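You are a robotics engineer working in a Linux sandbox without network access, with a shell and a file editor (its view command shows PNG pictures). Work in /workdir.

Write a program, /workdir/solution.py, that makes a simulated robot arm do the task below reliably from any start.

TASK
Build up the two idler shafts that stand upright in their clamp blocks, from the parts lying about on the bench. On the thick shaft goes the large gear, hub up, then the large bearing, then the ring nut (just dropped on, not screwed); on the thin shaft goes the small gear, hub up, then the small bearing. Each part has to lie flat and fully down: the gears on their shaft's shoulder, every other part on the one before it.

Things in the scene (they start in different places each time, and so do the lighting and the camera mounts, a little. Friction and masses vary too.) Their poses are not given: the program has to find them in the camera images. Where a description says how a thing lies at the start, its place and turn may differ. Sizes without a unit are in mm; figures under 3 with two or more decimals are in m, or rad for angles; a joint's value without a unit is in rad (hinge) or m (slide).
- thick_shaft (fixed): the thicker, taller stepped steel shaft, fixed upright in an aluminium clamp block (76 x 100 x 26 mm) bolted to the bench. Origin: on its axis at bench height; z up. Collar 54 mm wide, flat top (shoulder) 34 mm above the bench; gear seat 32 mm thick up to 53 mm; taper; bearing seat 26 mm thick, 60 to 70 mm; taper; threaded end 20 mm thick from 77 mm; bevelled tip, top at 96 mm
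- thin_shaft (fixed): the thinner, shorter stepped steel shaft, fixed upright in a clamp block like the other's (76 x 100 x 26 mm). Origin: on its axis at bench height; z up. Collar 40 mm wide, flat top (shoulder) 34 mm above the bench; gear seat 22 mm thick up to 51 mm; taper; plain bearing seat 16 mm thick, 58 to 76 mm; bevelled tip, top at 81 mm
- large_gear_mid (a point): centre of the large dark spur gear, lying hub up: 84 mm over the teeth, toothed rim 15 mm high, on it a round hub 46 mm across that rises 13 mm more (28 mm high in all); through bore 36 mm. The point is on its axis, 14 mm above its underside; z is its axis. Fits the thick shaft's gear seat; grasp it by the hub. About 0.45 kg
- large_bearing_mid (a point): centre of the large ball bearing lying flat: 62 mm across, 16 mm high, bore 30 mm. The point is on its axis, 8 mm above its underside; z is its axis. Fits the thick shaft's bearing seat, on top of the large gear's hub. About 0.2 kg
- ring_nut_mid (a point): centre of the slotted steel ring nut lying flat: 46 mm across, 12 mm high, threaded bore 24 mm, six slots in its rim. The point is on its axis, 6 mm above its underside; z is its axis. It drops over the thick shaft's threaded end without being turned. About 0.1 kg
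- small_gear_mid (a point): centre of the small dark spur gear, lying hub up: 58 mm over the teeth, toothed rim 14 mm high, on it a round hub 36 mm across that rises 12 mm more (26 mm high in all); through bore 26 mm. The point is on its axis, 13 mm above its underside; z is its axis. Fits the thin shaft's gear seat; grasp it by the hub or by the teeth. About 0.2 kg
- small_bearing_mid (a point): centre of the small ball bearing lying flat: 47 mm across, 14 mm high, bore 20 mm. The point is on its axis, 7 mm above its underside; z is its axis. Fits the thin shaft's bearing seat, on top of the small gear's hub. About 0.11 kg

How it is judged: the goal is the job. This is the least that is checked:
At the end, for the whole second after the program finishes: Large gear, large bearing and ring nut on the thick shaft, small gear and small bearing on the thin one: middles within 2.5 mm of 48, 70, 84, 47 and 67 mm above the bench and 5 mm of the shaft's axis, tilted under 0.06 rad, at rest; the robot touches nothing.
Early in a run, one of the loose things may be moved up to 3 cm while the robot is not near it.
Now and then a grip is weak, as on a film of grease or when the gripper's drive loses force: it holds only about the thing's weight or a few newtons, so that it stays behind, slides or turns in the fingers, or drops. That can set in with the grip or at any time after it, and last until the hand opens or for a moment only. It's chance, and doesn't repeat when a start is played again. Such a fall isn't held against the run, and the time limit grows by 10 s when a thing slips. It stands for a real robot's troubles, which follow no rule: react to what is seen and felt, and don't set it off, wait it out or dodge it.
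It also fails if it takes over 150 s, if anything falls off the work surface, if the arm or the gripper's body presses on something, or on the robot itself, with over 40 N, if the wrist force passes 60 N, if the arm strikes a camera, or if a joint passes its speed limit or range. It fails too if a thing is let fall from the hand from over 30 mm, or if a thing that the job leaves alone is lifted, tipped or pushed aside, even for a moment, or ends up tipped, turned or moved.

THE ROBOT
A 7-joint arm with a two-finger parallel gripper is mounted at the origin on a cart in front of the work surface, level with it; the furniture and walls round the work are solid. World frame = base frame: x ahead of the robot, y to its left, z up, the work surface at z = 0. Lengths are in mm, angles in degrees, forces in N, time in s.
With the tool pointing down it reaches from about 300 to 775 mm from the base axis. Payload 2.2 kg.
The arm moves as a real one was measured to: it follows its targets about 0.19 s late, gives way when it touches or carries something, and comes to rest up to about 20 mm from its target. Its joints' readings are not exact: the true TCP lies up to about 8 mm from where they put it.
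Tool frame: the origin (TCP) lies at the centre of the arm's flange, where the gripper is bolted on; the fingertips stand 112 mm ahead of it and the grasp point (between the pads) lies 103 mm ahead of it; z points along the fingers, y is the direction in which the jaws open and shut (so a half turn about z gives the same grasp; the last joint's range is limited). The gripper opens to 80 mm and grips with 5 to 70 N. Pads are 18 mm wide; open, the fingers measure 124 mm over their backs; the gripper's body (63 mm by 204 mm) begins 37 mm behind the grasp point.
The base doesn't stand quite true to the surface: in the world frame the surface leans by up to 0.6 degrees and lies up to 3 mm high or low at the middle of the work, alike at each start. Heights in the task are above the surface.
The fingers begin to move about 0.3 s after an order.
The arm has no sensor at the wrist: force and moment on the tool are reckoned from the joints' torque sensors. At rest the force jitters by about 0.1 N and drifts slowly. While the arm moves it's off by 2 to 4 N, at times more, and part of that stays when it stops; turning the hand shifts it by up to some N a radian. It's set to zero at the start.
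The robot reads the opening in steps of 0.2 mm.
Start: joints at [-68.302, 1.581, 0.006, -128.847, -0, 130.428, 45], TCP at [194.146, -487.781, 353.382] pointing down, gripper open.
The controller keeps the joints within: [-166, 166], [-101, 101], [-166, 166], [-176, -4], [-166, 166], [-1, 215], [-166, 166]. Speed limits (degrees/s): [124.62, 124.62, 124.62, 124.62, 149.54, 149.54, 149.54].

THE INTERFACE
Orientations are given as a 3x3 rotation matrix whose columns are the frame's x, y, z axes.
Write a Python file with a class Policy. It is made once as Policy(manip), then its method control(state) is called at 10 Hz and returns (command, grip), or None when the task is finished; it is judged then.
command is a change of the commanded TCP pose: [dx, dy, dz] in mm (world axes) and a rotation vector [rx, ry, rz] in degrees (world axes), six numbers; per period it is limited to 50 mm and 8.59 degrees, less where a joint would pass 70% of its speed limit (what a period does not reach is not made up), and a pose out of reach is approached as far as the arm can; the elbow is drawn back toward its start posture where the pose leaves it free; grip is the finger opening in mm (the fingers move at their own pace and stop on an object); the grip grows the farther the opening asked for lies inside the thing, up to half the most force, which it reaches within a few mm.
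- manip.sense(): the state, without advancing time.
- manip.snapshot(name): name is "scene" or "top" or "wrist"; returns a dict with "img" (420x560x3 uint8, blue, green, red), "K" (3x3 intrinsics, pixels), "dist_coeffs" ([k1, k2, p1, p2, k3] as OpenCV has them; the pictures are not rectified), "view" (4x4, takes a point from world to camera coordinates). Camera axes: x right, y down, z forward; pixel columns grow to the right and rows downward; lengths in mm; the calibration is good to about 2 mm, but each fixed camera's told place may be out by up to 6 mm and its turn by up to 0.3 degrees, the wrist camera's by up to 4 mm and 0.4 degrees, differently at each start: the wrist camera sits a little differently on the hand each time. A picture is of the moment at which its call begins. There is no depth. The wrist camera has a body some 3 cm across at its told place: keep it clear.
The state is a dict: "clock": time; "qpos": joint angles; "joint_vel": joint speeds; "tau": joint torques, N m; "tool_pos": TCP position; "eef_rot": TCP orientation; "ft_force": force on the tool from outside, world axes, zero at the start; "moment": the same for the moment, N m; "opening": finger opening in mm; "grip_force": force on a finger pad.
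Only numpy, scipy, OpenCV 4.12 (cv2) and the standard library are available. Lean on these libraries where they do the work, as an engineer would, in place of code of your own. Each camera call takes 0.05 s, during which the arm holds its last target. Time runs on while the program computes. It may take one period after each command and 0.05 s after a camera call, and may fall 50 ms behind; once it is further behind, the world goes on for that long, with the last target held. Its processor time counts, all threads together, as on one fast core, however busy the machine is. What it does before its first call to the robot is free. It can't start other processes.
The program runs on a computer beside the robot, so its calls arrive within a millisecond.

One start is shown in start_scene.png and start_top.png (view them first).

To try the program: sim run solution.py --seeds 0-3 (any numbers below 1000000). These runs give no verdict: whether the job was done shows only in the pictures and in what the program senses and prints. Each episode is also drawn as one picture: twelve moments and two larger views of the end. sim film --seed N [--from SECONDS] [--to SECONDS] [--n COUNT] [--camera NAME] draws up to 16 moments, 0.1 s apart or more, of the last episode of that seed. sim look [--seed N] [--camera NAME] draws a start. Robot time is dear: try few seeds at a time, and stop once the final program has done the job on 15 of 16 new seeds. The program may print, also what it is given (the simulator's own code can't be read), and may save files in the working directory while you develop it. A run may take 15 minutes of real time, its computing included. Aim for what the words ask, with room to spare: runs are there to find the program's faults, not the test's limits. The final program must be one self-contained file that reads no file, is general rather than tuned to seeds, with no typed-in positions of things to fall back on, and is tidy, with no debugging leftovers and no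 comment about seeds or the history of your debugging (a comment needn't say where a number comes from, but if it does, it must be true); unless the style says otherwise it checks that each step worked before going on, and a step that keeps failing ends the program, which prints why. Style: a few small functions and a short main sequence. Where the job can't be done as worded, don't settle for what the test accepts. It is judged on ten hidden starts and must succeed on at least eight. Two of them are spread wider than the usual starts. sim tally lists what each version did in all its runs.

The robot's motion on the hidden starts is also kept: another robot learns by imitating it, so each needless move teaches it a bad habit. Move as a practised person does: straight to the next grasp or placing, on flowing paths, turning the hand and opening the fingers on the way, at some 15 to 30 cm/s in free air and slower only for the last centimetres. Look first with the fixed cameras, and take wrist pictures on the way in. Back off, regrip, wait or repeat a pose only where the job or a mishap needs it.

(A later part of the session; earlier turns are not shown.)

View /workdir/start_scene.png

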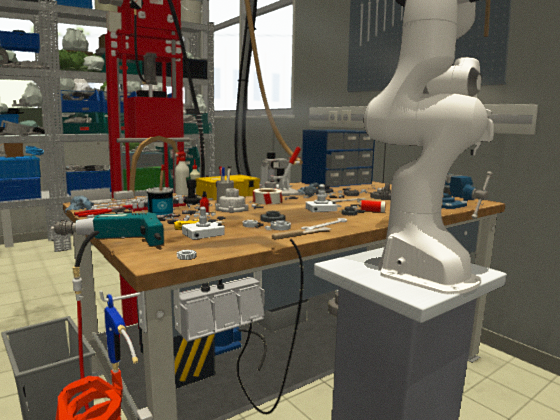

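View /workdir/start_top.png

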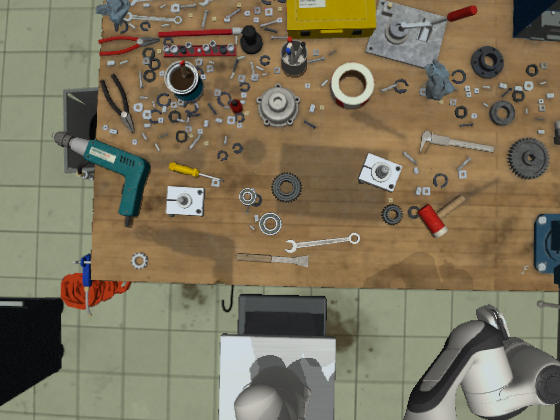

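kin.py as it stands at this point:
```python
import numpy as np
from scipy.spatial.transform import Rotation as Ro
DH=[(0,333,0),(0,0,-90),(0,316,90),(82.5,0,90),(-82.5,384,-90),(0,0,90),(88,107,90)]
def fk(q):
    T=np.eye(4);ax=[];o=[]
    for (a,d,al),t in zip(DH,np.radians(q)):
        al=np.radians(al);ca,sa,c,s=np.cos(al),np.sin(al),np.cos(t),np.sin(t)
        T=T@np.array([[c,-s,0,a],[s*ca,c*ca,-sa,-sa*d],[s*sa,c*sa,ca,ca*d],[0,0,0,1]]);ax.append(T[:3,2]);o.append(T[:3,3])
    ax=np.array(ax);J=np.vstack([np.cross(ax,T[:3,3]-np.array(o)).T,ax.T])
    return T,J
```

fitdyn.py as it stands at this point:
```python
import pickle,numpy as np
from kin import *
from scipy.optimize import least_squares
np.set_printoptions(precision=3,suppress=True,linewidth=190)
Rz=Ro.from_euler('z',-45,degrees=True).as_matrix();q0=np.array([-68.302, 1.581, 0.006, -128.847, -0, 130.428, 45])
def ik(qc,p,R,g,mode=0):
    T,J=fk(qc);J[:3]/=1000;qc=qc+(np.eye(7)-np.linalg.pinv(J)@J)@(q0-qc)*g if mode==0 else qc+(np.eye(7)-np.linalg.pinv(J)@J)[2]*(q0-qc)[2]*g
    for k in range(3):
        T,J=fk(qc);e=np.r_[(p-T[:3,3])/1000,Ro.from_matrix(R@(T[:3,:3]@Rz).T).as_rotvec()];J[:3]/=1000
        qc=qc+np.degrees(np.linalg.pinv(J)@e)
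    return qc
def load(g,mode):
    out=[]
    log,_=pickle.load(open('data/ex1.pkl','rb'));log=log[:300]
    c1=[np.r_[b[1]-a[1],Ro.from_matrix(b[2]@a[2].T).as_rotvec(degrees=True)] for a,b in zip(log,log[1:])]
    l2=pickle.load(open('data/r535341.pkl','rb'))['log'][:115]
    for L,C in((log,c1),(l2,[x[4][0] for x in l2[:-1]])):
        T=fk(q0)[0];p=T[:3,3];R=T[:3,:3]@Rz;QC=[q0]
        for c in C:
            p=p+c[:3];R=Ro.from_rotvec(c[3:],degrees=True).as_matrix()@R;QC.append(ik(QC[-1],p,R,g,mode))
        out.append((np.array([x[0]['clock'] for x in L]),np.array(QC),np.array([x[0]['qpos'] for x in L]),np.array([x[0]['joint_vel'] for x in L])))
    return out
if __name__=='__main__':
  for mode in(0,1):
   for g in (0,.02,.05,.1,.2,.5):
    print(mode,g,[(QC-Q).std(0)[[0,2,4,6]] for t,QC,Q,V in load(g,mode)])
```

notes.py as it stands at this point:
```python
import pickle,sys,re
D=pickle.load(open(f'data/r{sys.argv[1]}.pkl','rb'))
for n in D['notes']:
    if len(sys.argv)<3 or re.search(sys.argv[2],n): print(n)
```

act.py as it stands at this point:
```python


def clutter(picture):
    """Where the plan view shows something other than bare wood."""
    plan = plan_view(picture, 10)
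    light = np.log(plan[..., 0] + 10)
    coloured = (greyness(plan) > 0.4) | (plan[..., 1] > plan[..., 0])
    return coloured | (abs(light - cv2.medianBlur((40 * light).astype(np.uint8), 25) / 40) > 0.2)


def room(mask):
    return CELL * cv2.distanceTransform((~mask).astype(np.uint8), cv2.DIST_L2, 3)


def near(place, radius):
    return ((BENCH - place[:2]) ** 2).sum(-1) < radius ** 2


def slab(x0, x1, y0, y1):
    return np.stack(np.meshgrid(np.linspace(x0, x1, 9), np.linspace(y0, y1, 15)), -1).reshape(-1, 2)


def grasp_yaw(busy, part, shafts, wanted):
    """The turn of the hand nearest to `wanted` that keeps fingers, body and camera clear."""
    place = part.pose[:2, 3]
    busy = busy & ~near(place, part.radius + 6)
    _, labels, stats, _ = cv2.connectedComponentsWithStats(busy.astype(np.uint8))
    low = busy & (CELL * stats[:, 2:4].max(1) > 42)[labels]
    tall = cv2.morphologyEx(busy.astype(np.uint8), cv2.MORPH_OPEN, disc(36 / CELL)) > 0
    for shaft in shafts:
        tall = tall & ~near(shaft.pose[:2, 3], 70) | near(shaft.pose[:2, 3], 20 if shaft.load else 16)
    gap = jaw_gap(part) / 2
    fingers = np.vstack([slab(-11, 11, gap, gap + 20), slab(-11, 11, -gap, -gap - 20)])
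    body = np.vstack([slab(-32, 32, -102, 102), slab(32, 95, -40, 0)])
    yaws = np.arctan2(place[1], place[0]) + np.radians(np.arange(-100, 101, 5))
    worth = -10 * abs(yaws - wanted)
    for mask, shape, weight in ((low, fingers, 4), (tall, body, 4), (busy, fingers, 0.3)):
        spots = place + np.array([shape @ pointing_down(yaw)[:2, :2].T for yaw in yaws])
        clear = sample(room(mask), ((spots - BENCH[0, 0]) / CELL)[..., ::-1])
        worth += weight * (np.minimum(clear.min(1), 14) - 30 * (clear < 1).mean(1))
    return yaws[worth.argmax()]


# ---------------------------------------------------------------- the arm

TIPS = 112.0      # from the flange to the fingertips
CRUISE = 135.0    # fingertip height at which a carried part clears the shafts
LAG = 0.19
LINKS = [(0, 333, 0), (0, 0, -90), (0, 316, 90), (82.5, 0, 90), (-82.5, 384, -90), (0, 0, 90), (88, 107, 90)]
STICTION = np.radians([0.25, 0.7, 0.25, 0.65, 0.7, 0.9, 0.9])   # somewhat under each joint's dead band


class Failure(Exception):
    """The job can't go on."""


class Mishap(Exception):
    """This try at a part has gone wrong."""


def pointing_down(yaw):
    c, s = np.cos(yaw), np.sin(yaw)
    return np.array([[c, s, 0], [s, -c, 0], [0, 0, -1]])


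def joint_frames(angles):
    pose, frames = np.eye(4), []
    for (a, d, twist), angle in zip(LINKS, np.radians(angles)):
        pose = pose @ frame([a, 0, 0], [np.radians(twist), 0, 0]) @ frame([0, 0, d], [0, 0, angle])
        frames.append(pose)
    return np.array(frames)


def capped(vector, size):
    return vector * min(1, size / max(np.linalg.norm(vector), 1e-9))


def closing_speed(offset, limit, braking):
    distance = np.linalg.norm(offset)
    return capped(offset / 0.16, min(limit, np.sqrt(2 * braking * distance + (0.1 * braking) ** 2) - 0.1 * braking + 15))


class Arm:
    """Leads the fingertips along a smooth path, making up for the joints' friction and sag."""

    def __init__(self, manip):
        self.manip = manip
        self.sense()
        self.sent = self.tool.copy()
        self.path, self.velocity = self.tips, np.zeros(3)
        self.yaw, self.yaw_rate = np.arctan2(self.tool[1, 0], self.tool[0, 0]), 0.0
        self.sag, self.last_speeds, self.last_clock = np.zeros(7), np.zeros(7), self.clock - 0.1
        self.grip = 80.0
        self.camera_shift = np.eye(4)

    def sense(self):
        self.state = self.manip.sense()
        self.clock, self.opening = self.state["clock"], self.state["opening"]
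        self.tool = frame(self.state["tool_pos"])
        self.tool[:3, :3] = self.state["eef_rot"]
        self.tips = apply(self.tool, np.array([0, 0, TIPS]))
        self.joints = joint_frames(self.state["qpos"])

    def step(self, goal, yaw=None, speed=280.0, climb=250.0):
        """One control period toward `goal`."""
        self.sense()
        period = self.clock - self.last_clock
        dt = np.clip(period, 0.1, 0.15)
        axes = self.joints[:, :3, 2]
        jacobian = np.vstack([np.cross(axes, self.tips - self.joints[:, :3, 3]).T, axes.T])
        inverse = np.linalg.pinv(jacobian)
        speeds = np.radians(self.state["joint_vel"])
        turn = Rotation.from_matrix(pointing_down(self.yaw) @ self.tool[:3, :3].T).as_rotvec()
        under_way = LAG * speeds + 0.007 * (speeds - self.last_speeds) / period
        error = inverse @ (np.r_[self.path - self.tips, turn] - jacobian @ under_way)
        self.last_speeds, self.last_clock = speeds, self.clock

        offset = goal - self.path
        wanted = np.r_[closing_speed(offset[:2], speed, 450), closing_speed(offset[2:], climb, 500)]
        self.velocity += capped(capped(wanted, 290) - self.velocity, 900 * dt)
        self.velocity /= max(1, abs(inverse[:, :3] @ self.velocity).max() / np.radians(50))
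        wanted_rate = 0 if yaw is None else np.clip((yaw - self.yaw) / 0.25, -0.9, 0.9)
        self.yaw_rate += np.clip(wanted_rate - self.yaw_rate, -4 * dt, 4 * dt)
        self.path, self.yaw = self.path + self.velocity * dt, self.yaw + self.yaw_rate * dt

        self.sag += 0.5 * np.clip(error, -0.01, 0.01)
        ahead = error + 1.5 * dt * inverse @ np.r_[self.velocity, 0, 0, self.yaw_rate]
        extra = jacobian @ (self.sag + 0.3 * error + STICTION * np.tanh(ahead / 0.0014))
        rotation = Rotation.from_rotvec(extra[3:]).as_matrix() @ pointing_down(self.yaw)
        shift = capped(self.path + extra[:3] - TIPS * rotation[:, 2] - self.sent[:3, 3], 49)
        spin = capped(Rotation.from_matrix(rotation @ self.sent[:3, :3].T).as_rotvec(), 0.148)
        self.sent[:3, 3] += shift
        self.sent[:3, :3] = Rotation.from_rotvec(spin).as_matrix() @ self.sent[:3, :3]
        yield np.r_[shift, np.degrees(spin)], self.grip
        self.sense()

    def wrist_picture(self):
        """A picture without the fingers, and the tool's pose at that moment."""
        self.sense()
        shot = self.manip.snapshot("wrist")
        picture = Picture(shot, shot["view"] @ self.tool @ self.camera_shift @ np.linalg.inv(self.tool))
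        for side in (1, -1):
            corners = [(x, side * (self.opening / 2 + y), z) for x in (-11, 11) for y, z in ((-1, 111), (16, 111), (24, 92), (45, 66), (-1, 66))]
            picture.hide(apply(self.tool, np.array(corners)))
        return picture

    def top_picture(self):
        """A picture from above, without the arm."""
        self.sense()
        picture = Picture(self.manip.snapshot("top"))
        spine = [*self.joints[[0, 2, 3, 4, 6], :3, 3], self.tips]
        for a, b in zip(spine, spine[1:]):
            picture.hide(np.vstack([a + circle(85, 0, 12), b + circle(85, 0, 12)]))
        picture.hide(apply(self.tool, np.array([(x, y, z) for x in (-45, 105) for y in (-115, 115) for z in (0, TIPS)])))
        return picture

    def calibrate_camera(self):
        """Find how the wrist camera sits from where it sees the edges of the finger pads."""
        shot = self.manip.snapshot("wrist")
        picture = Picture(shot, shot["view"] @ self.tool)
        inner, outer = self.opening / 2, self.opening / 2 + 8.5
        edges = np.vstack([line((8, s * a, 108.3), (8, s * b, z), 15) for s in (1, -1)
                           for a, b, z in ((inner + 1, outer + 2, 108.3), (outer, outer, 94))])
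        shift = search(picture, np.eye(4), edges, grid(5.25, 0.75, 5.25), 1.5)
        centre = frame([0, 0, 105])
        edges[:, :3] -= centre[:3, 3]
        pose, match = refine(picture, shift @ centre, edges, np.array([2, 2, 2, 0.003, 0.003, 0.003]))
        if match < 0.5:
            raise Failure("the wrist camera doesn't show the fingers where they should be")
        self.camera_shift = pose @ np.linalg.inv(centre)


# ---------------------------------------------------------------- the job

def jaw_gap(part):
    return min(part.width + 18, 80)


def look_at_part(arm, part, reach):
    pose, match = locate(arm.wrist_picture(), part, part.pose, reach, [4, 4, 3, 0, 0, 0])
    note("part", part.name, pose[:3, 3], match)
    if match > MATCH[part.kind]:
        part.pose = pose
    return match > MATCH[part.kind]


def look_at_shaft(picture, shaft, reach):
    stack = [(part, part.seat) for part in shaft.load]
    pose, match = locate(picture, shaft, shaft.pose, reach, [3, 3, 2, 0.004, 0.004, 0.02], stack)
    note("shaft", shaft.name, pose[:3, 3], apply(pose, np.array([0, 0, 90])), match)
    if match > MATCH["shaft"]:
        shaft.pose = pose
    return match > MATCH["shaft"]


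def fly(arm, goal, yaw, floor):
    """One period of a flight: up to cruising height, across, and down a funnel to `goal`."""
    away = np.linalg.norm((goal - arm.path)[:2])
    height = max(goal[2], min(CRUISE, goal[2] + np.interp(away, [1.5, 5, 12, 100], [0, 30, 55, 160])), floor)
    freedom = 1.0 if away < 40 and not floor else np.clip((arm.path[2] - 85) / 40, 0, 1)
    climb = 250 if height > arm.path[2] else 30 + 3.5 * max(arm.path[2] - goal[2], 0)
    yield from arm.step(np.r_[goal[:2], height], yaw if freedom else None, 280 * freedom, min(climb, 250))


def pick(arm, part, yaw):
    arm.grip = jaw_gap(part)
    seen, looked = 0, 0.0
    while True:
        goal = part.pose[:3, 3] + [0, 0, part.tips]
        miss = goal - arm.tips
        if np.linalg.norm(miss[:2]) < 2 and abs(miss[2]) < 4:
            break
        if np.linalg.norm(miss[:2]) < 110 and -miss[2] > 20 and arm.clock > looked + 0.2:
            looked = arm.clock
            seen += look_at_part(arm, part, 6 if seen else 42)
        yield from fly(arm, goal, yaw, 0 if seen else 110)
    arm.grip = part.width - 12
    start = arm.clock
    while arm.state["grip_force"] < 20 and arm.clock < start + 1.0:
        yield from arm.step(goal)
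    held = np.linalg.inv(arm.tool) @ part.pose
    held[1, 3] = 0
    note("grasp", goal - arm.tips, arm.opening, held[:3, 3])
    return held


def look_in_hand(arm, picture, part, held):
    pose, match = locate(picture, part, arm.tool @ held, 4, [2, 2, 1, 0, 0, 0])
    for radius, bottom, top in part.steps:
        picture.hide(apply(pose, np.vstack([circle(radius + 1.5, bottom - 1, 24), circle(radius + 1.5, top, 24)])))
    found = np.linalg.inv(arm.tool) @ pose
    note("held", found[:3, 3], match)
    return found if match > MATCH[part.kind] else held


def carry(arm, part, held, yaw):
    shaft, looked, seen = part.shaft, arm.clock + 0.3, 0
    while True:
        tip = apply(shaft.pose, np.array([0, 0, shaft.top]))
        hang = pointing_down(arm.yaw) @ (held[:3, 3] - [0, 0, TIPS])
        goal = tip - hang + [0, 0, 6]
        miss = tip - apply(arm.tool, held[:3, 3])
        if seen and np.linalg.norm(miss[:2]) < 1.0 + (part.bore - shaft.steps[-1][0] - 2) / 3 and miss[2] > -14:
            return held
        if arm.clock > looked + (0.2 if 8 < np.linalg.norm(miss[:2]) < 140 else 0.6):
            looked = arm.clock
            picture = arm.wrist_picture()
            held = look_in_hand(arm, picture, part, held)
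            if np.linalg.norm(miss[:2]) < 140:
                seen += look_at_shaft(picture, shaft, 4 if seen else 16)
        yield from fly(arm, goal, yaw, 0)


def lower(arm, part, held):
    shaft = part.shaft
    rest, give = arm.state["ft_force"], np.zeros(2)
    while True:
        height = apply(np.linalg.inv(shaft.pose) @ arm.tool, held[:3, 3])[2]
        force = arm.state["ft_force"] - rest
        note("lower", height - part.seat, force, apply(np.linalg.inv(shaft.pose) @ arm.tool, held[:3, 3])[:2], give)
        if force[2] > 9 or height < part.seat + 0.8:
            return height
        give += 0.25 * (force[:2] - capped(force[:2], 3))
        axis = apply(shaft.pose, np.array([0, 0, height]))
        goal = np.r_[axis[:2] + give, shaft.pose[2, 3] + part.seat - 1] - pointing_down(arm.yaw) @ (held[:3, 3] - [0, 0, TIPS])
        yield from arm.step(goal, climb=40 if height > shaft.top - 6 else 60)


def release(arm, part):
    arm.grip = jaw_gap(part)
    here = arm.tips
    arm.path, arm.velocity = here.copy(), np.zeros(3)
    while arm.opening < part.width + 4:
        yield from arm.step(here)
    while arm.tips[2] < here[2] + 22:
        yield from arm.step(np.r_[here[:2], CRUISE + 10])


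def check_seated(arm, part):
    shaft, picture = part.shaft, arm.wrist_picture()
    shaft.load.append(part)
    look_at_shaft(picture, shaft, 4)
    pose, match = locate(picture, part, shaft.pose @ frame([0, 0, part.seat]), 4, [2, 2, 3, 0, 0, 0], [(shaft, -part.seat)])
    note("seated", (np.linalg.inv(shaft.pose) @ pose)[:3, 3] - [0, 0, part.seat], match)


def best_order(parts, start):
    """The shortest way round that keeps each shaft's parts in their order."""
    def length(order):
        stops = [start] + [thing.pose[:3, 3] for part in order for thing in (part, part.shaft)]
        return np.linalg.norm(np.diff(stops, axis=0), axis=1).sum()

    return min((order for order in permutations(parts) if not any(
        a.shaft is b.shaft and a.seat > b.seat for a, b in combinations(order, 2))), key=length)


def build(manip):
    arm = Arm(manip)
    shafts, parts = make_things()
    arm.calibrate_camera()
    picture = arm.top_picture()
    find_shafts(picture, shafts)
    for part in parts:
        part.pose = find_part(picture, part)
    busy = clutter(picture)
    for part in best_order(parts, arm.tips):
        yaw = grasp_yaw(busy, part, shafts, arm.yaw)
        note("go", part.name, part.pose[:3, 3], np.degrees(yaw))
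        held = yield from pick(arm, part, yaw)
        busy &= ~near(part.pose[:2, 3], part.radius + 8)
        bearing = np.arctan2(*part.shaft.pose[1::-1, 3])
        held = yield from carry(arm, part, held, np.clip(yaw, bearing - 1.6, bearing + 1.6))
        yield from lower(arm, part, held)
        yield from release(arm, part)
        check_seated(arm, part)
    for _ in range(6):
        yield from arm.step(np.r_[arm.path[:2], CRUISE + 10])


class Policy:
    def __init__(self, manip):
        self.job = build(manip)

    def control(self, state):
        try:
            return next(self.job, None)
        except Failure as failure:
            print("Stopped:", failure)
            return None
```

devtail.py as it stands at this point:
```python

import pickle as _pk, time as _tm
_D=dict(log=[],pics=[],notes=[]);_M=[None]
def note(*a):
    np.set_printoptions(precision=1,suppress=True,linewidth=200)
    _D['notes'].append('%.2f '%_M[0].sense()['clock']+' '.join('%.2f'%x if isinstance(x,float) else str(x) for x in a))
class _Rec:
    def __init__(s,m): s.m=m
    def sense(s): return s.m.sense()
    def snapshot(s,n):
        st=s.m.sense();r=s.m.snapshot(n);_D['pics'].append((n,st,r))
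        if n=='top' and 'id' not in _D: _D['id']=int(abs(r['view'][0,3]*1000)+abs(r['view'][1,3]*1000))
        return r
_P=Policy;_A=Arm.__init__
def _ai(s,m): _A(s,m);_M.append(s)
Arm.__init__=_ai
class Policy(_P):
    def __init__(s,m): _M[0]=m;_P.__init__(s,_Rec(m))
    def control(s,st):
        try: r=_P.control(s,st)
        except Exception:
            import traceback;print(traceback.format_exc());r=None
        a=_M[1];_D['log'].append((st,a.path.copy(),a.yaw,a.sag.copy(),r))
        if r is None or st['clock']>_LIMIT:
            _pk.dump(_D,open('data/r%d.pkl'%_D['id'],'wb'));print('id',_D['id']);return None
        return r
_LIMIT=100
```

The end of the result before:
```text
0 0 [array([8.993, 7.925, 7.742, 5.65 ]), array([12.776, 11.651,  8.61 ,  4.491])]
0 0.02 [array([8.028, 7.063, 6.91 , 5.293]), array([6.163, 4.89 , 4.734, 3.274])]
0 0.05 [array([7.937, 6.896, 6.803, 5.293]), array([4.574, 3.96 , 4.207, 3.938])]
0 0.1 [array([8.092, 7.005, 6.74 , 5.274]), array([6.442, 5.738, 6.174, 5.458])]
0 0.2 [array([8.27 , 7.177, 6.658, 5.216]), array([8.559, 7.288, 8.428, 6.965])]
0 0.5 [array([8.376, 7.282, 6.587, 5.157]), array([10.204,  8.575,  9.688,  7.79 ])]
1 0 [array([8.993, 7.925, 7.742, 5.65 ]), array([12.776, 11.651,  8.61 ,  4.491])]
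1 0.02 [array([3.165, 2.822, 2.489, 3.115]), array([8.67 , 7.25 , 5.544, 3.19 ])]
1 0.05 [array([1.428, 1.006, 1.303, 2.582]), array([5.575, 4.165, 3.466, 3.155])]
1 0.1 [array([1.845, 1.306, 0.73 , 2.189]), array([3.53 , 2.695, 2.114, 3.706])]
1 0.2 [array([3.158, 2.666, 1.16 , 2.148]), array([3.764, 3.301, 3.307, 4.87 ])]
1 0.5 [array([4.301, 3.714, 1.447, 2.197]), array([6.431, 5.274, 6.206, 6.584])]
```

```bash
cd /workdir; cat > fitdyn.py <<'E'
import pickle,numpy as np,sys
from kin import *
from scipy.optimize import least_squares
np.set_printoptions(precision=3,suppress=True,linewidth=190)
Rz=Ro.from_euler('z',-45,degrees=True).as_matrix();q0=np.array([-68.302, 1.581, 0.006, -128.847, -0, 130.428, 45])
l2=pickle.load(open('data/r535341.pkl','rb'))['log'][:115]
t=np.array([x[0]['clock'] for x in l2]);Q=np.array([x[0]['qpos'] for x in l2]);V=np.array([x[0]['joint_vel'] for x in l2])
T=fk(q0)[0];p=T[:3,3];R=T[:3,:3]@Rz;QC=[q0]
for i,x in enumerate(l2[:-1]):
    c=x[4][0];p=p+c[:3];R=Ro.from_rotvec(c[3:],degrees=True).as_matrix()@R;q=Q[i+1].copy()
    for it in range(4):
        T,J=fk(q);e=np.r_[(p-T[:3,3])/1000,Ro.from_matrix(R@(T[:3,:3]@Rz).T).as_rotvec()];J[:3]/=1000
        q=q+np.degrees(np.linalg.pinv(J)@e)
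    QC.append(q)
QC=np.array(QC)
for i in list(range(0,12))+list(range(28,50))+list(range(66,86)): print('%.2f'%t[i],*['| %6.2f %6.2f %5.1f'%(QC[i,j],Q[i,j],V[i,j]) for j in (0,1,2,3,5,6)])
def sim(par,j,ramp):
    m,b,F,c,d=par;h=.005;ts=np.arange(0,t[-1]+h,h)
    tk=np.c_[t[1:]-.1,t[1:]-.1+ramp].ravel();uk=np.c_[QC[:-1,j],QC[1:,j]].ravel()
    u=np.interp(ts-d,tk+np.arange(len(tk))*1e-7,uk);x=Q[0,j];v=0;X=[]
    for ui in u:
        X.append(x);v1=v+h*(ui-x-c)/m;f=h*F/m
        v=(v1-f if v1>f else v1+f if v1<-f else 0)/(1+h*b/m);x+=h*v
    return np.interp(t,ts,X)-Q[:,j]
for j in range(7):
    r=least_squares(sim,[.015,.17,.5,0.01,.03],args=(j,.1),bounds=([.001,.01,0,-3,0],[.1,1,3,3,.2]),diff_step=1e-3,loss='soft_l1',f_scale=.2);print(j+1,r.x,r.fun.std())
E
python3 fitdyn.py
```

```text
0.00 | -68.30 -68.30  -0.0 |   1.58   1.87  -0.0 |   0.01   0.01  -0.0 | -128.85 -128.82   0.0 | 130.43 130.42   0.1 |  45.00  45.00  -0.0
0.62 | -67.36 -68.30   0.2 |   0.31   1.87  -0.1 |   0.83   0.00  -0.1 | -132.60 -128.82  -0.5 | 134.35 130.42   0.2 |  48.58  45.00   0.0
0.72 | -66.01 -68.09   4.3 |  -0.11   1.87  -0.1 |   1.93   0.05   2.1 | -136.34 -129.39 -12.7 | 137.92 131.32  19.2 |  51.64  45.50  12.9
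0.82 | -64.78 -67.38   9.9 |  -0.50   1.88  -0.0 |   2.97   0.59   9.1 | -139.74 -131.41 -27.0 | 140.02 133.79  28.1 |  53.56  47.34  22.6
0.92 | -64.25 -66.14  14.1 |  -1.12   1.87   0.0 |   3.35   1.66  11.7 | -143.12 -134.47 -33.1 | 142.90 136.48  26.9 |  55.24  49.67  24.0
1.02 | -63.31 -64.78  12.0 |  -1.65   1.87  -0.1 |   3.95   2.66   8.2 | -146.43 -137.83 -33.5 | 146.57 139.40  31.5 |  57.78  52.03  22.6
1.12 | -61.46 -63.78   8.3 |  -2.20   1.81  -1.5 |   5.47   3.36   6.6 | -149.37 -141.14 -32.5 | 148.50 142.78  33.5 |  60.87  54.22  21.4
1.22 | -59.09 -62.84  11.2 |  -3.06   1.55  -3.7 |   7.74   4.22  11.5 | -151.78 -144.26 -30.0 | 149.59 145.61  23.5 |  64.57  56.49  25.4
1.32 | -57.39 -61.32  19.2 |  -4.62   1.06  -6.3 |   9.56   5.72  18.3 | -154.20 -147.06 -26.0 | 151.34 147.53  16.9 |  67.97  59.46  35.3
1.42 | -56.17 -59.13  23.2 |  -6.62   0.22 -10.9 |  10.51   7.59  18.2 | -156.77 -149.51 -23.5 | 152.23 149.26  16.4 |  70.15  63.45  41.8
1.52 | -54.18 -56.94  19.6 |  -8.08  -1.16 -16.7 |  11.74   9.12  12.6 | -158.57 -151.87 -23.7 | 151.66 150.56   8.8 |  72.31  67.17  31.1
1.62 | -51.55 -55.13  16.9 |  -8.16  -2.96 -18.3 |  14.02  10.23  11.0 | -159.02 -154.16 -21.6 | 152.53 150.86   0.4 |  76.58  69.72  22.7
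3.52 | -15.44 -17.44   1.5 |  20.50  21.93  -0.6 |   9.50  11.63  -9.5 | -146.83 -148.56   0.6 | 170.38 168.58  11.0 | 132.75 130.58  -0.1
3.62 | -15.37 -17.04   6.4 |  22.62  21.89  -0.1 |  11.10  10.59  -9.0 | -146.95 -148.03  10.0 | 167.17 169.65   3.7 | 132.57 130.58   0.2
3.72 | -16.31 -16.43   7.7 |  22.63  21.93   1.4 |  11.51  10.29   0.1 | -149.34 -147.46  -0.3 | 167.45 169.25 -10.8 | 130.66 130.58   0.1
3.82 | -16.03 -15.65   4.6 |  20.88  22.30   1.6 |   9.54  10.29   0.5 | -147.23 -147.85  -5.1 | 170.67 168.49  11.2 | 129.71 130.58  -1.0
3.92 | -16.16 -15.40   2.0 |  20.63  22.21  -0.7 |   9.68  10.07  -6.2 | -146.56 -147.79   4.8 | 166.77 169.27   8.6 | 131.02 130.57   0.1
4.02 | -15.97 -15.33  -0.0 |  22.36  22.13  -0.3 |  10.97   9.41  -6.1 | -149.08 -147.17   4.9 | 166.98 169.23  -6.1 | 129.53 130.57   0.3
4.12 | -14.34 -15.25   3.7 |  21.51  22.19   2.4 |  10.75   9.22   0.1 | -149.40 -147.38  -8.5 | 170.18 168.31  -3.2 | 128.43 130.04  -9.3
4.22 | -14.14 -14.54  10.7 |  20.34  22.14   0.3 |   9.14   9.22   0.1 | -146.72 -147.92  -1.7 | 170.37 168.94   5.9 | 131.25 129.10  -3.6
4.32 | -15.28 -13.52   8.1 |  21.08  22.08  -1.8 |   9.21   9.08  -4.0 | -148.95 -147.71   6.4 | 167.45 169.83   3.1 | 128.72 129.08   0.4
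4.42 | -13.11 -13.27  -0.0 |  22.13  22.00   0.4 |   8.21   8.66  -6.1 | -149.82 -147.52  -3.1 | 167.59 169.34 -13.5 | 126.77 129.07  -1.9
4.52 | -13.33 -13.23   1.3 |  20.43  21.96  -3.4 |   9.90   8.22  -0.8 | -147.35 -148.12  -1.9 | 170.91 168.87  -2.5 | 127.32 127.94 -13.7
4.62 | -12.41 -12.88   6.0 |  22.29  21.88  -0.4 |   8.19   8.22   0.1 | -147.53 -148.03   3.9 | 170.12 169.62  14.9 | 129.78 127.51   0.1
4.72 | -12.74 -12.24   6.3 |  20.68  21.88   0.1 |   7.34   8.14  -3.6 | -149.57 -147.71  -0.4 | 166.80 169.95  -0.9 | 125.77 127.51  -0.1
4.82 | -12.41 -11.82   1.6 |  20.61  21.89   0.2 |   7.76   7.58  -6.0 | -149.39 -147.99  -6.0 | 170.42 169.06  -8.9 | 125.03 127.19 -10.7
4.92 | -11.17 -11.80   0.1 |  20.80  21.81   0.2 |   8.19   7.32   0.1 | -147.28 -148.29   0.0 | 171.33 169.29   6.4 | 128.04 126.10  -4.3
5.02 | -11.09 -11.51   5.8 |  21.48  21.81  -0.4 |   7.27   7.32   0.0 | -149.36 -148.12   4.6 | 167.80 170.36   4.4 | 127.57 126.08   0.2
5.12 | -10.56 -10.93   5.8 |  21.83  21.82   0.7 |   6.13   7.21  -3.7 | -149.93 -148.10  -4.4 | 167.86 169.72 -15.4 | 124.50 126.08  -0.0
5.22 | -11.76 -10.40   3.9 |  20.42  21.75  -0.9 |   7.72   6.74  -3.9 | -147.54 -148.50  -0.9 | 171.55 169.27  -0.9 | 124.36 125.72  -8.4
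5.32 | -10.87 -10.33   0.1 |  21.93  21.70  -0.6 |   7.26   6.65   0.2 | -148.17 -148.34   4.1 | 168.19 169.96  10.8 | 126.38 125.42   0.1
5.42 |  -9.73 -10.32   0.2 |  22.18  21.75  -0.4 |   6.08   6.65   0.2 | -149.82 -148.11   0.2 | 167.20 169.84  -2.2 | 123.71 125.42  -0.4
5.52 | -10.97  -9.99   5.1 |  18.88  21.67  -1.9 |   7.54   6.42  -3.4 | -150.11 -148.12  -0.8 | 167.44 169.51  -4.7 | 122.60 124.87 -11.8
5.62 | -13.33  -9.78   0.3 |  14.75  21.42  -3.0 |  10.32   6.34   0.2 | -151.33 -148.32  -3.1 | 164.50 169.23  -4.1 | 121.99 123.97  -5.7
7.52 | -16.80 -16.80   0.0 |  22.35  24.67   5.9 |   4.31   2.55   3.6 | -118.37 -120.03   3.7 | 142.19 144.07  13.0 | 101.11 102.80  -3.3
7.62 | -17.12 -16.77   2.0 |  22.52  24.72  -2.6 |   2.47   3.14   5.0 | -120.44 -119.39   7.2 | 141.33 144.31  -0.2 | 103.37 102.70   0.0
7.72 | -17.54 -16.59  -0.1 |  24.70  24.41  -1.4 |   2.05   3.14  -3.9 | -121.07 -119.16  -1.3 | 144.47 143.62  -9.4 | 102.75 102.70   0.1
7.87 | -16.69 -16.62  -1.7 |  22.87  24.77   5.4 |   3.88   1.94  -5.9 | -118.65 -120.02  -4.9 | 145.03 143.48   3.5 | 101.04 102.70  -0.1
7.97 | -16.41 -16.72   0.1 |  22.31  24.84  -0.9 |   4.24   2.08   7.6 | -118.01 -119.80   8.4 | 142.48 144.55   8.3 | 101.29 102.61  -1.4
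8.07 | -16.87 -16.57   4.7 |  23.87  24.61  -3.7 |   2.20   2.98   6.2 | -120.62 -118.79   8.0 | 141.06 144.62  -3.4 | 103.51 102.59   0.2
8.22 | -17.96 -16.16  -0.1 |  24.41  24.50   2.3 |   2.61   2.69  -7.7 | -120.73 -119.17 -10.8 | 145.59 142.58  -1.3 | 101.28 102.72  -0.1
8.32 | -16.66 -16.38  -5.2 |  22.47  24.86   4.6 |   3.88   2.08  -2.2 | -118.18 -119.95  -3.6 | 144.96 143.24  16.8 | 101.07 102.72  -0.0
8.42 | -15.60 -16.60   0.1 |  21.99  24.97  -1.9 |   3.33   2.15   5.0 | -118.48 -119.66  10.5 | 141.51 144.86   6.7 | 102.12 102.50  -1.5
8.52 | -16.65 -16.23   8.0 |  23.79  24.56  -6.0 |   1.94   2.58   1.0 | -121.36 -118.68   5.6 | 141.94 144.55 -11.6 | 103.17 102.49   0.1
8.67 | -17.57 -15.82  -0.1 |  24.25  24.37   2.9 |   2.27   2.28  -7.0 | -120.55 -119.52 -13.1 | 145.69 142.85   0.5 | 101.08 102.57  -0.1
8.77 | -16.32 -16.07  -5.6 |  22.28  24.79   4.6 |   3.53   1.77  -0.2 | -117.86 -120.29  -0.1 | 144.00 143.65  18.9 | 101.01 102.57  -0.0
8.92 | -15.72 -16.22   1.2 |  22.09  24.67  -4.4 |   2.40   2.19   6.1 | -120.92 -119.00  12.6 | 141.45 144.82   0.3 | 102.98 102.42   0.2
9.02 | -16.55 -15.86   3.0 |  24.24  24.15  -3.6 |   1.28   2.36   0.1 | -121.83 -118.68  -4.4 | 143.13 143.84 -17.5 | 102.86 102.42   0.1
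9.17 | -16.09 -15.79  -0.4 |  22.62  24.44   5.9 |   2.48   1.65  -8.3 | -119.22 -120.42 -10.8 | 146.09 143.18   0.6 | 101.43 102.42  -0.1
9.27 | -15.75 -15.86  -0.0 |  22.14  24.63  -0.7 |   3.45   1.52   2.3 | -117.70 -120.38   7.1 | 144.80 145.05  17.6 | 100.93 102.42  -0.0
9.37 | -16.05 -15.84   1.7 |  23.44  24.43  -3.7 |   1.87   2.07   6.3 | -120.20 -119.12  13.4 | 140.53 145.65  -0.1 | 102.45 102.42   0.2
9.52 | -17.33 -15.58   0.0 |  24.28  24.19   1.6 |   1.89   2.11  -3.7 | -121.35 -118.90  -8.5 | 145.94 142.74  -9.1 | 100.86 102.42  -0.0
9.62 | -16.18 -15.68  -3.2 |  22.26  24.51   4.6 |   2.79   1.60  -4.1 | -118.67 -119.84  -7.9 | 145.67 143.25  17.2 | 100.77 102.42  -0.1
9.72 | -15.65 -15.90   0.0 |  21.83  24.70  -1.5 |   3.10   1.52   2.0 | -118.26 -119.87   7.5 | 141.54 145.10  10.7 | 100.93 102.27  -2.3
1 [ 0.009  0.115  0.138 -0.535  0.069] 0.6349559142991122
2 [ 0.008  0.125  1.378 -1.227  0.121] 0.3031370875628403
3 [0.004 0.156 0.194 0.595 0.035] 0.4817236096923685
4 [ 0.001  0.164  0.645 -0.313  0.088] 0.42624221675369434
5 [0.001 0.223 0.114 0.114 0.013] 0.7224948722276847
6 [ 0.002  0.116  0.816 -0.567  0.093] 0.40088391601296275
7 [0.001 0.152 1.75  0.484 0.016] 0.5545058735111233
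```

```bash
cd /workdir; cat > tune.py <<'E'
import numpy as np,sys
from scipy.optimize import differential_evolution
rng=np.random.default_rng(0);N=200
m=rng.uniform(.003,.016,N);b=rng.uniform(.11,.19,N);F=rng.uniform(.5,1.4,N);c=rng.uniform(-.6,.6,N);d=rng.integers(4,12,N)
big=rng.choice([0,2,10,30],N)*rng.choice([-1,1],N);small=rng.normal(0,.25,N);slow=rng.choice([0,1,4],N)*rng.choice([-1,1],N)
dts=[.1]*12+[.15,.1]*4+[.1]*22
def ss(u):u=np.clip(u,0,1);return u*u*(3-2*u)
def ref(t): return big*ss(t/1.6)+small*ss((t-1.5)/.3)+slow*ss((t-1.8)/1.0)
def run(par,show=False):
    tau,kap,al,clip,D,eps,T2,kp,kb,vs,al2,lp=par;x=np.zeros(N);v=0*x;u=F*rng0+c;bias=c*.5;t=0;hist=np.tile(u,(13,1));r=ref(0);E=[];Uj=0;ar=np.arange(N);dr=0*x;db=0*x;fr=0*x;S=[]
    for dt in dts:
        p=r-x-tau*v-kap*dr-kb*db
        db=al*np.clip(p,-clip,clip);bias=bias+db+al2*np.tanh(p/.1)*np.exp(-abs(v)/vs)
        t+=dt;rn=ref(t);dr=rn-r;fr=fr+lp*(np.tanh((p+T2*dr)/eps)-fr);un=rn+bias+D*fr+kp*p;r=rn;Uj+=np.mean(abs(un-u-dr))
        for i in range(int(round(dt*100))):
            k=min(max((i+1-(dt*100-10))/10,0),1);hist=np.roll(hist,-1,0);hist[-1]=u+(un-u)*k;ui=hist[-1-d,ar]
            v1=v+.01*(ui-x-c)/m;f=.01*F/m;v=np.sign(v1)*np.maximum(abs(v1)-f,0)/(1+.01*b/m);x=x+.01*v
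        u=un;E.append(x-ref(t-.25))
    E=np.abs(E)
    if show: print(np.round(np.percentile(E[16:],[50,90,100],axis=1),2),Uj)
    return np.mean(np.minimum(E[18:],1)**1.5)+np.mean(E[-9:]**1.5)+.003*Uj
rng0=rng.uniform(-1,1,N)
np.set_printoptions(precision=3,suppress=True,linewidth=200)
if __name__=='__main__':
  r=differential_evolution(run,[(.05,.35),(0,1.5),(0,1),(.05,1),(0,1.),(.02,.6),(0,3),(0,1),(0,1.5),(.1,3),(0,.5),(.2,1)],maxiter=40,popsize=8,seed=1,polish=False,workers=4,updating='deferred')
  print('tau,kap,al,clip,D,eps,T2,kp,kb,vs,al2,lp');print(r.x,r.fun);run(r.x,1)
  for p in([.15,1,.4,.5,0,.1,1,0,.5,1,0,1],[.15,1,.4,.5,.45,.15,1,0,.5,1,0,1]): print(run(p,1))
E
time python3 tune.py
```

```text
tau,kap,al,clip,D,eps,T2,kp,kb,vs,al2,lp
[0.07  1.425 0.099 0.607 0.747 0.049 2.867 0.558 1.254 1.054 0.1   0.721] 0.046898533888965734
[[0.08 0.09 0.09 0.09 0.09 0.1  0.08 0.08 0.08 0.06 0.04 0.04 0.04 0.04 0.03 0.03 0.02 0.02 0.02 0.02 0.02 0.02 0.01 0.01 0.01 0.01]
 [0.34 0.29 0.28 0.24 0.31 0.3  0.33 0.33 0.3  0.24 0.2  0.2  0.16 0.13 0.12 0.08 0.06 0.06 0.04 0.04 0.04 0.04 0.04 0.03 0.03 0.03]
 [0.77 0.55 0.58 0.56 0.74 0.87 0.9  0.6  0.57 0.63 0.56 0.45 0.45 0.45 0.43 0.35 0.24 0.21 0.2  0.08 0.17 0.24 0.14 0.1  0.21 0.18]] 5.227723180132162
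[[0.16 0.19 0.17 0.15 0.16 0.18 0.16 0.16 0.12 0.1  0.16 0.16 0.13 0.09 0.08 0.06 0.04 0.03 0.02 0.02 0.01 0.01 0.01 0.01 0.01 0.  ]
 [1.06 0.84 0.65 0.56 0.58 0.71 0.88 0.78 0.71 0.75 0.71 0.72 0.61 0.59 0.47 0.33 0.21 0.17 0.12 0.09 0.09 0.09 0.08 0.08 0.07 0.06]
 [1.79 1.67 1.63 1.55 1.42 1.24 1.69 1.94 2.02 1.85 1.58 1.39 1.14 0.93 0.87 0.84 0.74 0.66 0.52 0.39 0.39 0.36 0.33 0.33 0.32 0.28]] 2.791534435324564
0.1189407051692235
[[0.27 0.26 0.21 0.15 0.15 0.16 0.15 0.14 0.11 0.11 0.17 0.17 0.15 0.12 0.08 0.07 0.07 0.06 0.06 0.06 0.05 0.05 0.05 0.04 0.04 0.04]
 [1.13 0.98 0.72 0.62 0.48 0.55 0.45 0.44 0.47 0.46 0.46 0.44 0.37 0.26 0.21 0.18 0.15 0.13 0.1  0.1  0.09 0.08 0.07 0.07 0.07 0.06]
 [1.76 1.62 1.57 1.49 1.36 1.19 1.34 1.35 1.23 1.1  0.94 0.79 0.77 0.67 0.53 0.42 0.42 0.42 0.42 0.39 0.31 0.23 0.23 0.23 0.23 0.23]] 4.948170407682675
0.10203863970921075

real	0m19.846s
user	1m15.155s
sys	0m0.140s
```

```bash
cd /workdir; python3 - <<'E'
s=open('act.py').read()
s=s.replace('''        under_way = LAG * speeds + 0.007 * (speeds - self.last_speeds) / period
        error = inverse @ (np.r_[self.path - self.tips, turn] - jacobian @ under_way)
        self.last_speeds, self.last_clock = speeds, self.clock
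''','''        behind = np.r_[self.path - self.tips, turn] - G['lag'] * np.r_[self.velocity, 0, 0, self.yaw_rate]
        error = inverse @ (behind - G['tau'] * jacobian @ speeds)
        self.last_clock = self.clock
''')
s=s.replace('''        self.sag += 0.5 * np.clip(error, -0.01, 0.01)
        ahead = error + 1.5 * dt * inverse @ np.r_[self.velocity, 0, 0, self.yaw_rate]
        extra = jacobian @ (self.sag + 0.3 * error + STICTION * np.tanh(ahead / 0.0014))
''','''        stuck = np.exp(-abs(speeds) / 0.018)
        self.sag += G['al'] * np.clip(error, -0.01, 0.01) + G['boost'] * STICTION * stuck * np.tanh(error / 0.0017)
        ahead = error + G['T2'] * inverse @ np.r_[self.velocity, 0, 0, self.yaw_rate]
        self.push += 0.7 * (G['D']*STICTION * np.tanh(ahead / G['eps']) - self.push)
        extra = jacobian @ (self.sag + G['kp'] * error + self.push)
''')
s=s.replace("self.sag, self.last_speeds,","self.sag, self.push,")
s=s.replace("LAG = 0.19\n","G=dict(lag=.14,tau=.08,al=.1,boost=.13,T2=.28,D=1,eps=.001,kp=.45)\n")
s=s.replace("[0.25, 0.7, 0.25, 0.65, 0.7, 0.9, 0.9]","[0.2, 0.8, 0.2, 0.55, 0.5, 0.65, 0.9]")
open('act.py','w').write(s)
s=open('devtail.py').read()
s=s.replace("_D['pics'].append((n,st,r))","_D['pics'].append((n,st,r))")
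s=s.replace("            _pk.dump(_D,","            _D['pics']=[(n,a,dict(b,img=cv2.imencode('.png',b['img'])[1] if len(_D['pics'])<130 else cv2.imencode('.jpg',b['img'])[1])) for n,a,b in _D['pics']]\n            _pk.dump(_D,")
open('devtail.py','w').write(s)
E
cat > t_servo.py <<'E'
def build(manip):
    arm=Arm(manip);arm.top_picture();G0=dict(G)
    for _ in range(25): yield from arm.step(np.array([450,-100,200.]),-.3)
    for var in ({},dict(D=.6,kp=.3,boost=.2,al=.15),dict(eps=.002,tau=.12,lag=.1,al=.2)):
        G.update(G0);G.update(var)
        for goal,yaw in (([660,150,130],0.4),([430,-150,130],-.3)):
            goal=np.array(goal,float);E=[]
            for k in range(44):
                g=goal+([0,0,50] if k<14 else 0)+(np.array([3,-2,0]) if k>=29 else 0)
                yield from arm.step(g,yaw,climb=120)
                if k>=16: E.append(arm.tips-g)
            note(var);note(np.array(E).T)
E
cat vis.py act.py t_servo.py devtail.py > dev.py; sim run dev.py --seeds 0; python3 notes.py 535341
```

```text
seed 0: ran (30.25 s)
  peaks (forces smoothed over 0.04 s; joint_speed as a share of its limit): {'wrist_N': 2.27, 'joint_speed': 0.38}
  printed:
    id 535341
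seed 0 drawn, picture: /workdir/pics/film_19_0.png
1 run
6.95 {}
6.95 [[ -2.4  -1.3  -2.9  -3.6  -3.4  -1.6   1.6   3.6   4.2   2.2  -0.8  -1.    1.   -0.5  -0.3  -1.3  -2.9  -1.8   3.4   5.8   3.3  -1.4  -4.5  -2.2   4.7   7.6   3.5  -3.1]
 [-10.6  -8.1  -7.7  -7.2  -5.9  -4.   -2.5  -3.3  -4.6  -4.1  -1.9  -0.6  -1.4  -1.4  -2.9  -2.5  -0.2   1.    0.   -2.5  -3.4  -1.5   1.2   1.9   0.3  -1.8  -1.9  -0.5]
 [ 37.2  28.2  15.3   1.6  -7.7  -8.4  -2.8   2.4   3.7   1.1  -3.3  -3.7  -1.3   1.5   1.3  -1.5  -4.9  -3.9   1.8   5.7   4.   -1.4  -6.7  -5.3   2.6   8.4   5.2  -3.7]]
11.35 {}
11.35 [[16.5  4.8 -1.8 -2.3 -1.2 -1.3 -1.5 -0.8  0.8  1.2  0.4 -0.6 -1.  -1.9  0.8  0.1 -1.5 -2.1  1.   6.4  7.2  4.4  1.9  2.3  3.3  3.2  2.   1. ]
 [20.2 13.7  9.7  6.1  3.5  2.2  2.   2.6  2.9  2.4  1.2  0.5  1.2  4.4  4.   2.2  0.3  0.2  1.7  1.9  0.1 -2.  -2.   0.8  3.8  3.4 -0.1 -3. ]
 [43.1 30.1 16.9  7.7  3.2  1.5  1.2  1.5  2.2  2.5  1.7 -0.  -1.3 -0.2  1.6  1.1 -0.9 -2.3 -0.7  2.8  4.1  3.   1.3  0.9  1.   1.   1.   1. ]]
15.75 {'D': 0.6, 'kp': 0.3, 'boost': 0.2, 'al': 0.15}
15.75 [[-19.2 -12.2  -8.8  -7.2  -5.2  -2.6   0.8   2.2   2.3   2.6   3.1   3.5   3.5   0.4   0.3  -0.1  -1.5  -1.8  -1.1  -1.2  -1.6  -2.1  -2.2  -1.5   0.3   1.8   1.4   1.1]
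 [-20.1 -12.9 -10.9 -10.8  -9.6  -6.8  -3.5  -1.5  -1.8  -3.2  -3.9  -3.3  -1.5   2.2   2.1   0.5  -1.1  -1.6  -1.3  -0.7   0.2   0.6   0.   -1.3  -1.9  -0.5   2.    2.8]
 [ 39.   27.6  14.    2.1  -4.4  -4.1  -0.1   1.9   1.9   1.8   1.9   2.2   2.7   3.4   3.4   2.5   0.8  -0.    0.2   0.1  -0.6  -1.8  -2.6  -2.2  -0.5   1.3   1.5   1.3]]
20.15 {'D': 0.6, 'kp': 0.3, 'boost': 0.2, 'al': 0.15}
20.15 [[16.2  5.1 -1.7 -3.4 -3.1 -3.2 -3.1 -2.6 -2.4 -2.6 -2.7 -2.4 -1.7 -4.2 -3.5 -2.5 -1.7 -1.2 -0.8  0.2  2.3  2.5  1.3  1.1  1.3  1.5  1.5  1.1]
 [22.9 15.6 11.6  8.4  5.7  4.2  3.4  3.   3.1  3.3  2.9  2.1  1.4  3.2  3.1  2.4  1.5  0.8  0.7  0.7  0.3 -0.  -0.2 -0.4  0.2  0.9  0.8 -0.2]
 [42.1 30.8 19.1  9.8  4.3  1.7  1.6  1.9  1.9  1.2  0.1 -0.5 -0.6 -0.6 -0.6 -0.6 -0.6 -0.9 -1.3 -0.8  0.7  1.1  0.7  0.6  0.6  0.6  0.6  0.5]]
24.55 {'eps': 0.002, 'tau': 0.12, 'lag': 0.1, 'al': 0.2}
24.55 [[-15.3  -8.3  -5.   -3.1  -1.    0.6   1.    0.3  -0.7  -0.1   1.7   2.2   1.3  -4.7  -5.7  -2.5   4.2   5.4   0.2  -5.1  -3.5   3.8   6.8   2.5  -3.5  -3.8   2.1   7.7]
 [-20.7 -13.6 -11.   -9.4  -6.2  -2.6  -1.2  -2.9  -5.2  -4.6  -1.7   0.7   0.4  -0.2  -2.2  -1.7   0.9   2.   -0.4  -3.4  -2.6   1.3   3.7   1.7  -3.1  -4.3  -0.7   4.2]
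 [ 39.3  28.1  14.7   4.1   0.6   2.6   3.1  -0.4  -5.2  -5.2  -1.4   2.    0.9  -4.3  -8.2  -5.    3.9   8.6   3.5  -6.   -7.8   0.7   8.8   6.1  -3.8  -8.7  -2.9   7.7]]
28.95 {'eps': 0.002, 'tau': 0.12, 'lag': 0.1, 'al': 0.2}
28.95 [[14.3  3.7 -2.2 -2.9 -2.9 -2.7 -1.8 -1.3 -0.8 -1.6 -2.3 -1.5  1.5  0.4 -0.6 -2.1 -2.3  0.5  4.8  4.3  1.1  0.5  2.3  2.9  0.7 -3.1 -3.2  1.1]
 [25.4 18.7 13.   7.9  5.1  4.2  4.   3.9  2.9  1.9  1.7  2.5  2.7  3.3  1.2  0.2  1.8  3.3  1.2 -2.5 -3.2  0.3  4.2  3.7 -0.8 -3.5 -1.   3.3]
 [39.5 27.  14.3  5.6  1.3  0.8  1.3  1.5  1.3  0.2 -1.3 -1.5  0.4  2.   1.3 -1.1 -2.9 -1.5  1.8  2.5  0.9 -0.3  0.3  1.8  1.4 -0.7 -1.8 -0.2]]
```

```bash
cd /workdir; cp data/r535341.pkl data/servo1.pkl; which gcc cc g++; cat > dyn.py <<'E'
import numpy as np
from scipy.spatial.transform import Rotation as Ro
DH=[(0,.333,0),(0,0,-90),(0,.316,90),(.0825,0,90),(-.0825,.384,-90),(0,0,90),(.088,0,90)]
LM=[4.97,.647,3.229,3.588,1.226,1.667,.736+.9]
LC=np.array([(.0039,.002,-.0476),(-.003,-.0287,.0035),(.0275,.039,-.0665),(-.053,.104,.0275),(-.012,.041,-.038),(.06,-.014,-.0105),(.005,-.002,.104)])
LI=np.array([(.7,.7,.009),(.008,.028,.026),(.037,.036,.011),(.026,.02,.028),(.036,.029,.009),(.002,.004,.005),(.018,.015,.007)])
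Rz=Ro.from_euler('z',-45,degrees=True).as_matrix();q0=np.radians([-68.302, 1.581, 0.006, -128.847, -0, 130.428, 45])
def model(q,mass=True):
    T=np.eye(4);F=[]
    for (a,d,al),t in zip(DH,q):
        al=np.radians(al);ca,sa,c,s=np.cos(al),np.sin(al),np.cos(t),np.sin(t)
        T=T@np.array([[c,-s,0,a],[s*ca,c*ca,-sa,-sa*d],[s*sa,c*sa,ca,ca*d],[0,0,0,1]]);F.append(T)
    F=np.array(F);ax=F[:,:3,2];o=F[:,:3,3];p=o[6]+.107*ax[6];J=np.vstack([np.cross(ax,p-o).T,ax.T]);R=F[6,:3,:3]@Rz
    if not mass: return p,R,J
    M=np.zeros((7,7));g=np.zeros(7)
    for i in range(7):
        c=o[i]+F[i,:3,:3]@LC[i];k=(np.arange(7)<=i);Jv=np.cross(ax,c-o).T*k;Jw=F[i,:3,:3].T@ax.T*k
        M+=LM[i]*Jv.T@Jv+Jw.T@(LI[i][:,None]*Jw);g+=9.81*LM[i]*Jv[2]
    return p,R,J,M,g
def ik(q,p,R):
    for it in range(3):
        P,Rr,J=model(q,False);q=q+np.linalg.pinv(J)@np.r_[p-P,Ro.from_matrix(R@Rr.T).as_rotvec()]
    return q
E
cat > fit2.py <<'E'
import pickle
from dyn import *
np.set_printoptions(precision=3,suppress=True,linewidth=190)
def logs():
    log,_=pickle.load(open('data/ex1.pkl','rb'));log=log[:300]
    c1=[np.r_[b[1]-a[1],Ro.from_matrix(b[2]@a[2].T).as_rotvec(degrees=True)] for a,b in zip(log,log[1:])]
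    l2=pickle.load(open('data/servo1.pkl','rb'))['log'][:300]
    return (log,c1),(l2,[x[4][0] for x in l2[:-1]])
# nullspace rule: compare measured elbow with candidates
for L,C in logs():
    Q=np.radians([x[0]['qpos'] for x in L]);print('tau-g',np.mean([x[0]['tau']-model(np.radians(x[0]['qpos']))[4] for x in L[::5]],0))
    for name,W in (('q3',[0,0,1,0,0,0,0]),('q235',[0,1,1,0,1,0,0]),('2-7',[0,1,1,1,1,1,1]),('2-6',[0,1,1,1,1,1,0])):
      for g in(.04,.06,.08,.1,.15):
        p,R,_=model(q0,False);qc=q0;QC=[qc]
        for c in C:
            p=p+c[:3]/1000;R=Ro.from_rotvec(c[3:],degrees=True).as_matrix()@R;J=model(qc,False)[2]
            qc=ik(qc+g*(np.eye(7)-np.linalg.pinv(J)@J)@((q0-qc)*W),p,R);QC.append(qc)
        print(name,g,np.degrees(np.array(QC)[:-2]-Q[2:]).std(0))
E
python3 fit2.py
```

```text
tau-g [ 0.628 -2.369  1.255  3.57   0.608  1.511  0.192]
q3 0.04 [1.394 1.186 1.585 1.476 1.589 1.161 1.907]
q3 0.06 [0.593 1.163 0.694 1.471 1.003 1.138 1.579]
q3 0.08 [0.687 1.154 0.626 1.468 0.672 1.129 1.37 ]
q3 0.1 [1.144 1.149 1.049 1.467 0.603 1.125 1.264]
q3 0.15 [2.019 1.143 1.916 1.466 0.864 1.122 1.227]
q235 0.04 [0.737 1.17  0.806 1.471 1.196 1.138 1.661]
q235 0.06 [0.68  1.156 0.555 1.468 0.746 1.126 1.339]
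q235 0.08 [1.21  1.15  1.087 1.467 0.687 1.122 1.208]
q235 0.1 [1.642 1.146 1.526 1.466 0.788 1.121 1.176]
q235 0.15 [2.358 1.142 2.248 1.466 1.053 1.121 1.221]
2-7 0.04 [2.826 1.167 2.884 1.472 2.625 1.143 2.635]
2-7 0.06 [2.284 1.148 2.389 1.468 2.205 1.13  2.316]
2-7 0.08 [2.014 1.141 2.17  1.467 1.959 1.127 2.115]
2-7 0.1 [1.917 1.139 2.11  1.467 1.819 1.127 1.993]
2-7 0.15 [2.005 1.137 2.23  1.466 1.678 1.128 1.847]
2-6 0.04 [0.804 1.171 0.88  1.472 1.248 1.14  1.698]
2-6 0.06 [0.638 1.156 0.52  1.468 0.772 1.127 1.365]
2-6 0.08 [1.158 1.15  1.038 1.467 0.682 1.123 1.222]
2-6 0.1 [1.599 1.147 1.485 1.466 0.772 1.121 1.181]
2-6 0.15 [2.333 1.142 2.224 1.466 1.04  1.121 1.219]
tau-g [ 0.697 -2.631  1.389  3.16   0.585  1.461  0.145]
q3 0.04 [3.056 1.609 3.353 1.837 2.305 1.255 1.941]
q3 0.06 [1.358 1.548 1.536 1.831 1.3   1.223 1.524]
q3 0.08 [0.996 1.521 0.996 1.827 0.868 1.209 1.379]
q3 0.1 [1.815 1.506 1.8   1.824 0.954 1.201 1.378]
q3 0.15 [3.687 1.486 3.749 1.82  1.566 1.192 1.536]
q235 0.04 [2.088 1.578 2.288 1.834 1.565 1.235 1.602]
q235 0.06 [0.629 1.532 0.65  1.828 1.002 1.212 1.392]
q235 0.08 [1.391 1.51  1.401 1.824 1.185 1.203 1.421]
q235 0.1 [2.417 1.497 2.483 1.822 1.503 1.197 1.51 ]
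q235 0.15 [4.263 1.48  4.403 1.818 2.053 1.19  1.703]
2-7 0.04 [1.758 1.577 1.982 1.835 1.496 1.235 1.598]
2-7 0.06 [0.556 1.536 0.652 1.829 0.951 1.215 1.413]
2-7 0.08 [1.478 1.516 1.508 1.826 1.064 1.207 1.425]
2-7 0.1 [2.448 1.506 2.505 1.824 1.307 1.202 1.484]
2-7 0.15 [4.17  1.49  4.269 1.82  1.729 1.196 1.608]
2-6 0.04 [2.073 1.578 2.267 1.834 1.543 1.234 1.591]
2-6 0.06 [0.646 1.532 0.664 1.828 1.012 1.212 1.392]
2-6 0.08 [1.403 1.51  1.419 1.824 1.211 1.203 1.426]
2-6 0.1 [2.422 1.497 2.494 1.822 1.528 1.197 1.516]
2-6 0.15 [4.26  1.479 4.405 1.818 2.07  1.19  1.707]
which: no gcc in (/usr/local/sbin:/usr/local/bin:/usr/sbin:/usr/bin:/sbin:/bin)
which: no cc in (/usr/local/sbin:/usr/local/bin:/usr/sbin:/usr/bin:/sbin:/bin)
which: no g++ in (/usr/local/sbin:/usr/local/bin:/usr/sbin:/usr/bin:/sbin:/bin)
```

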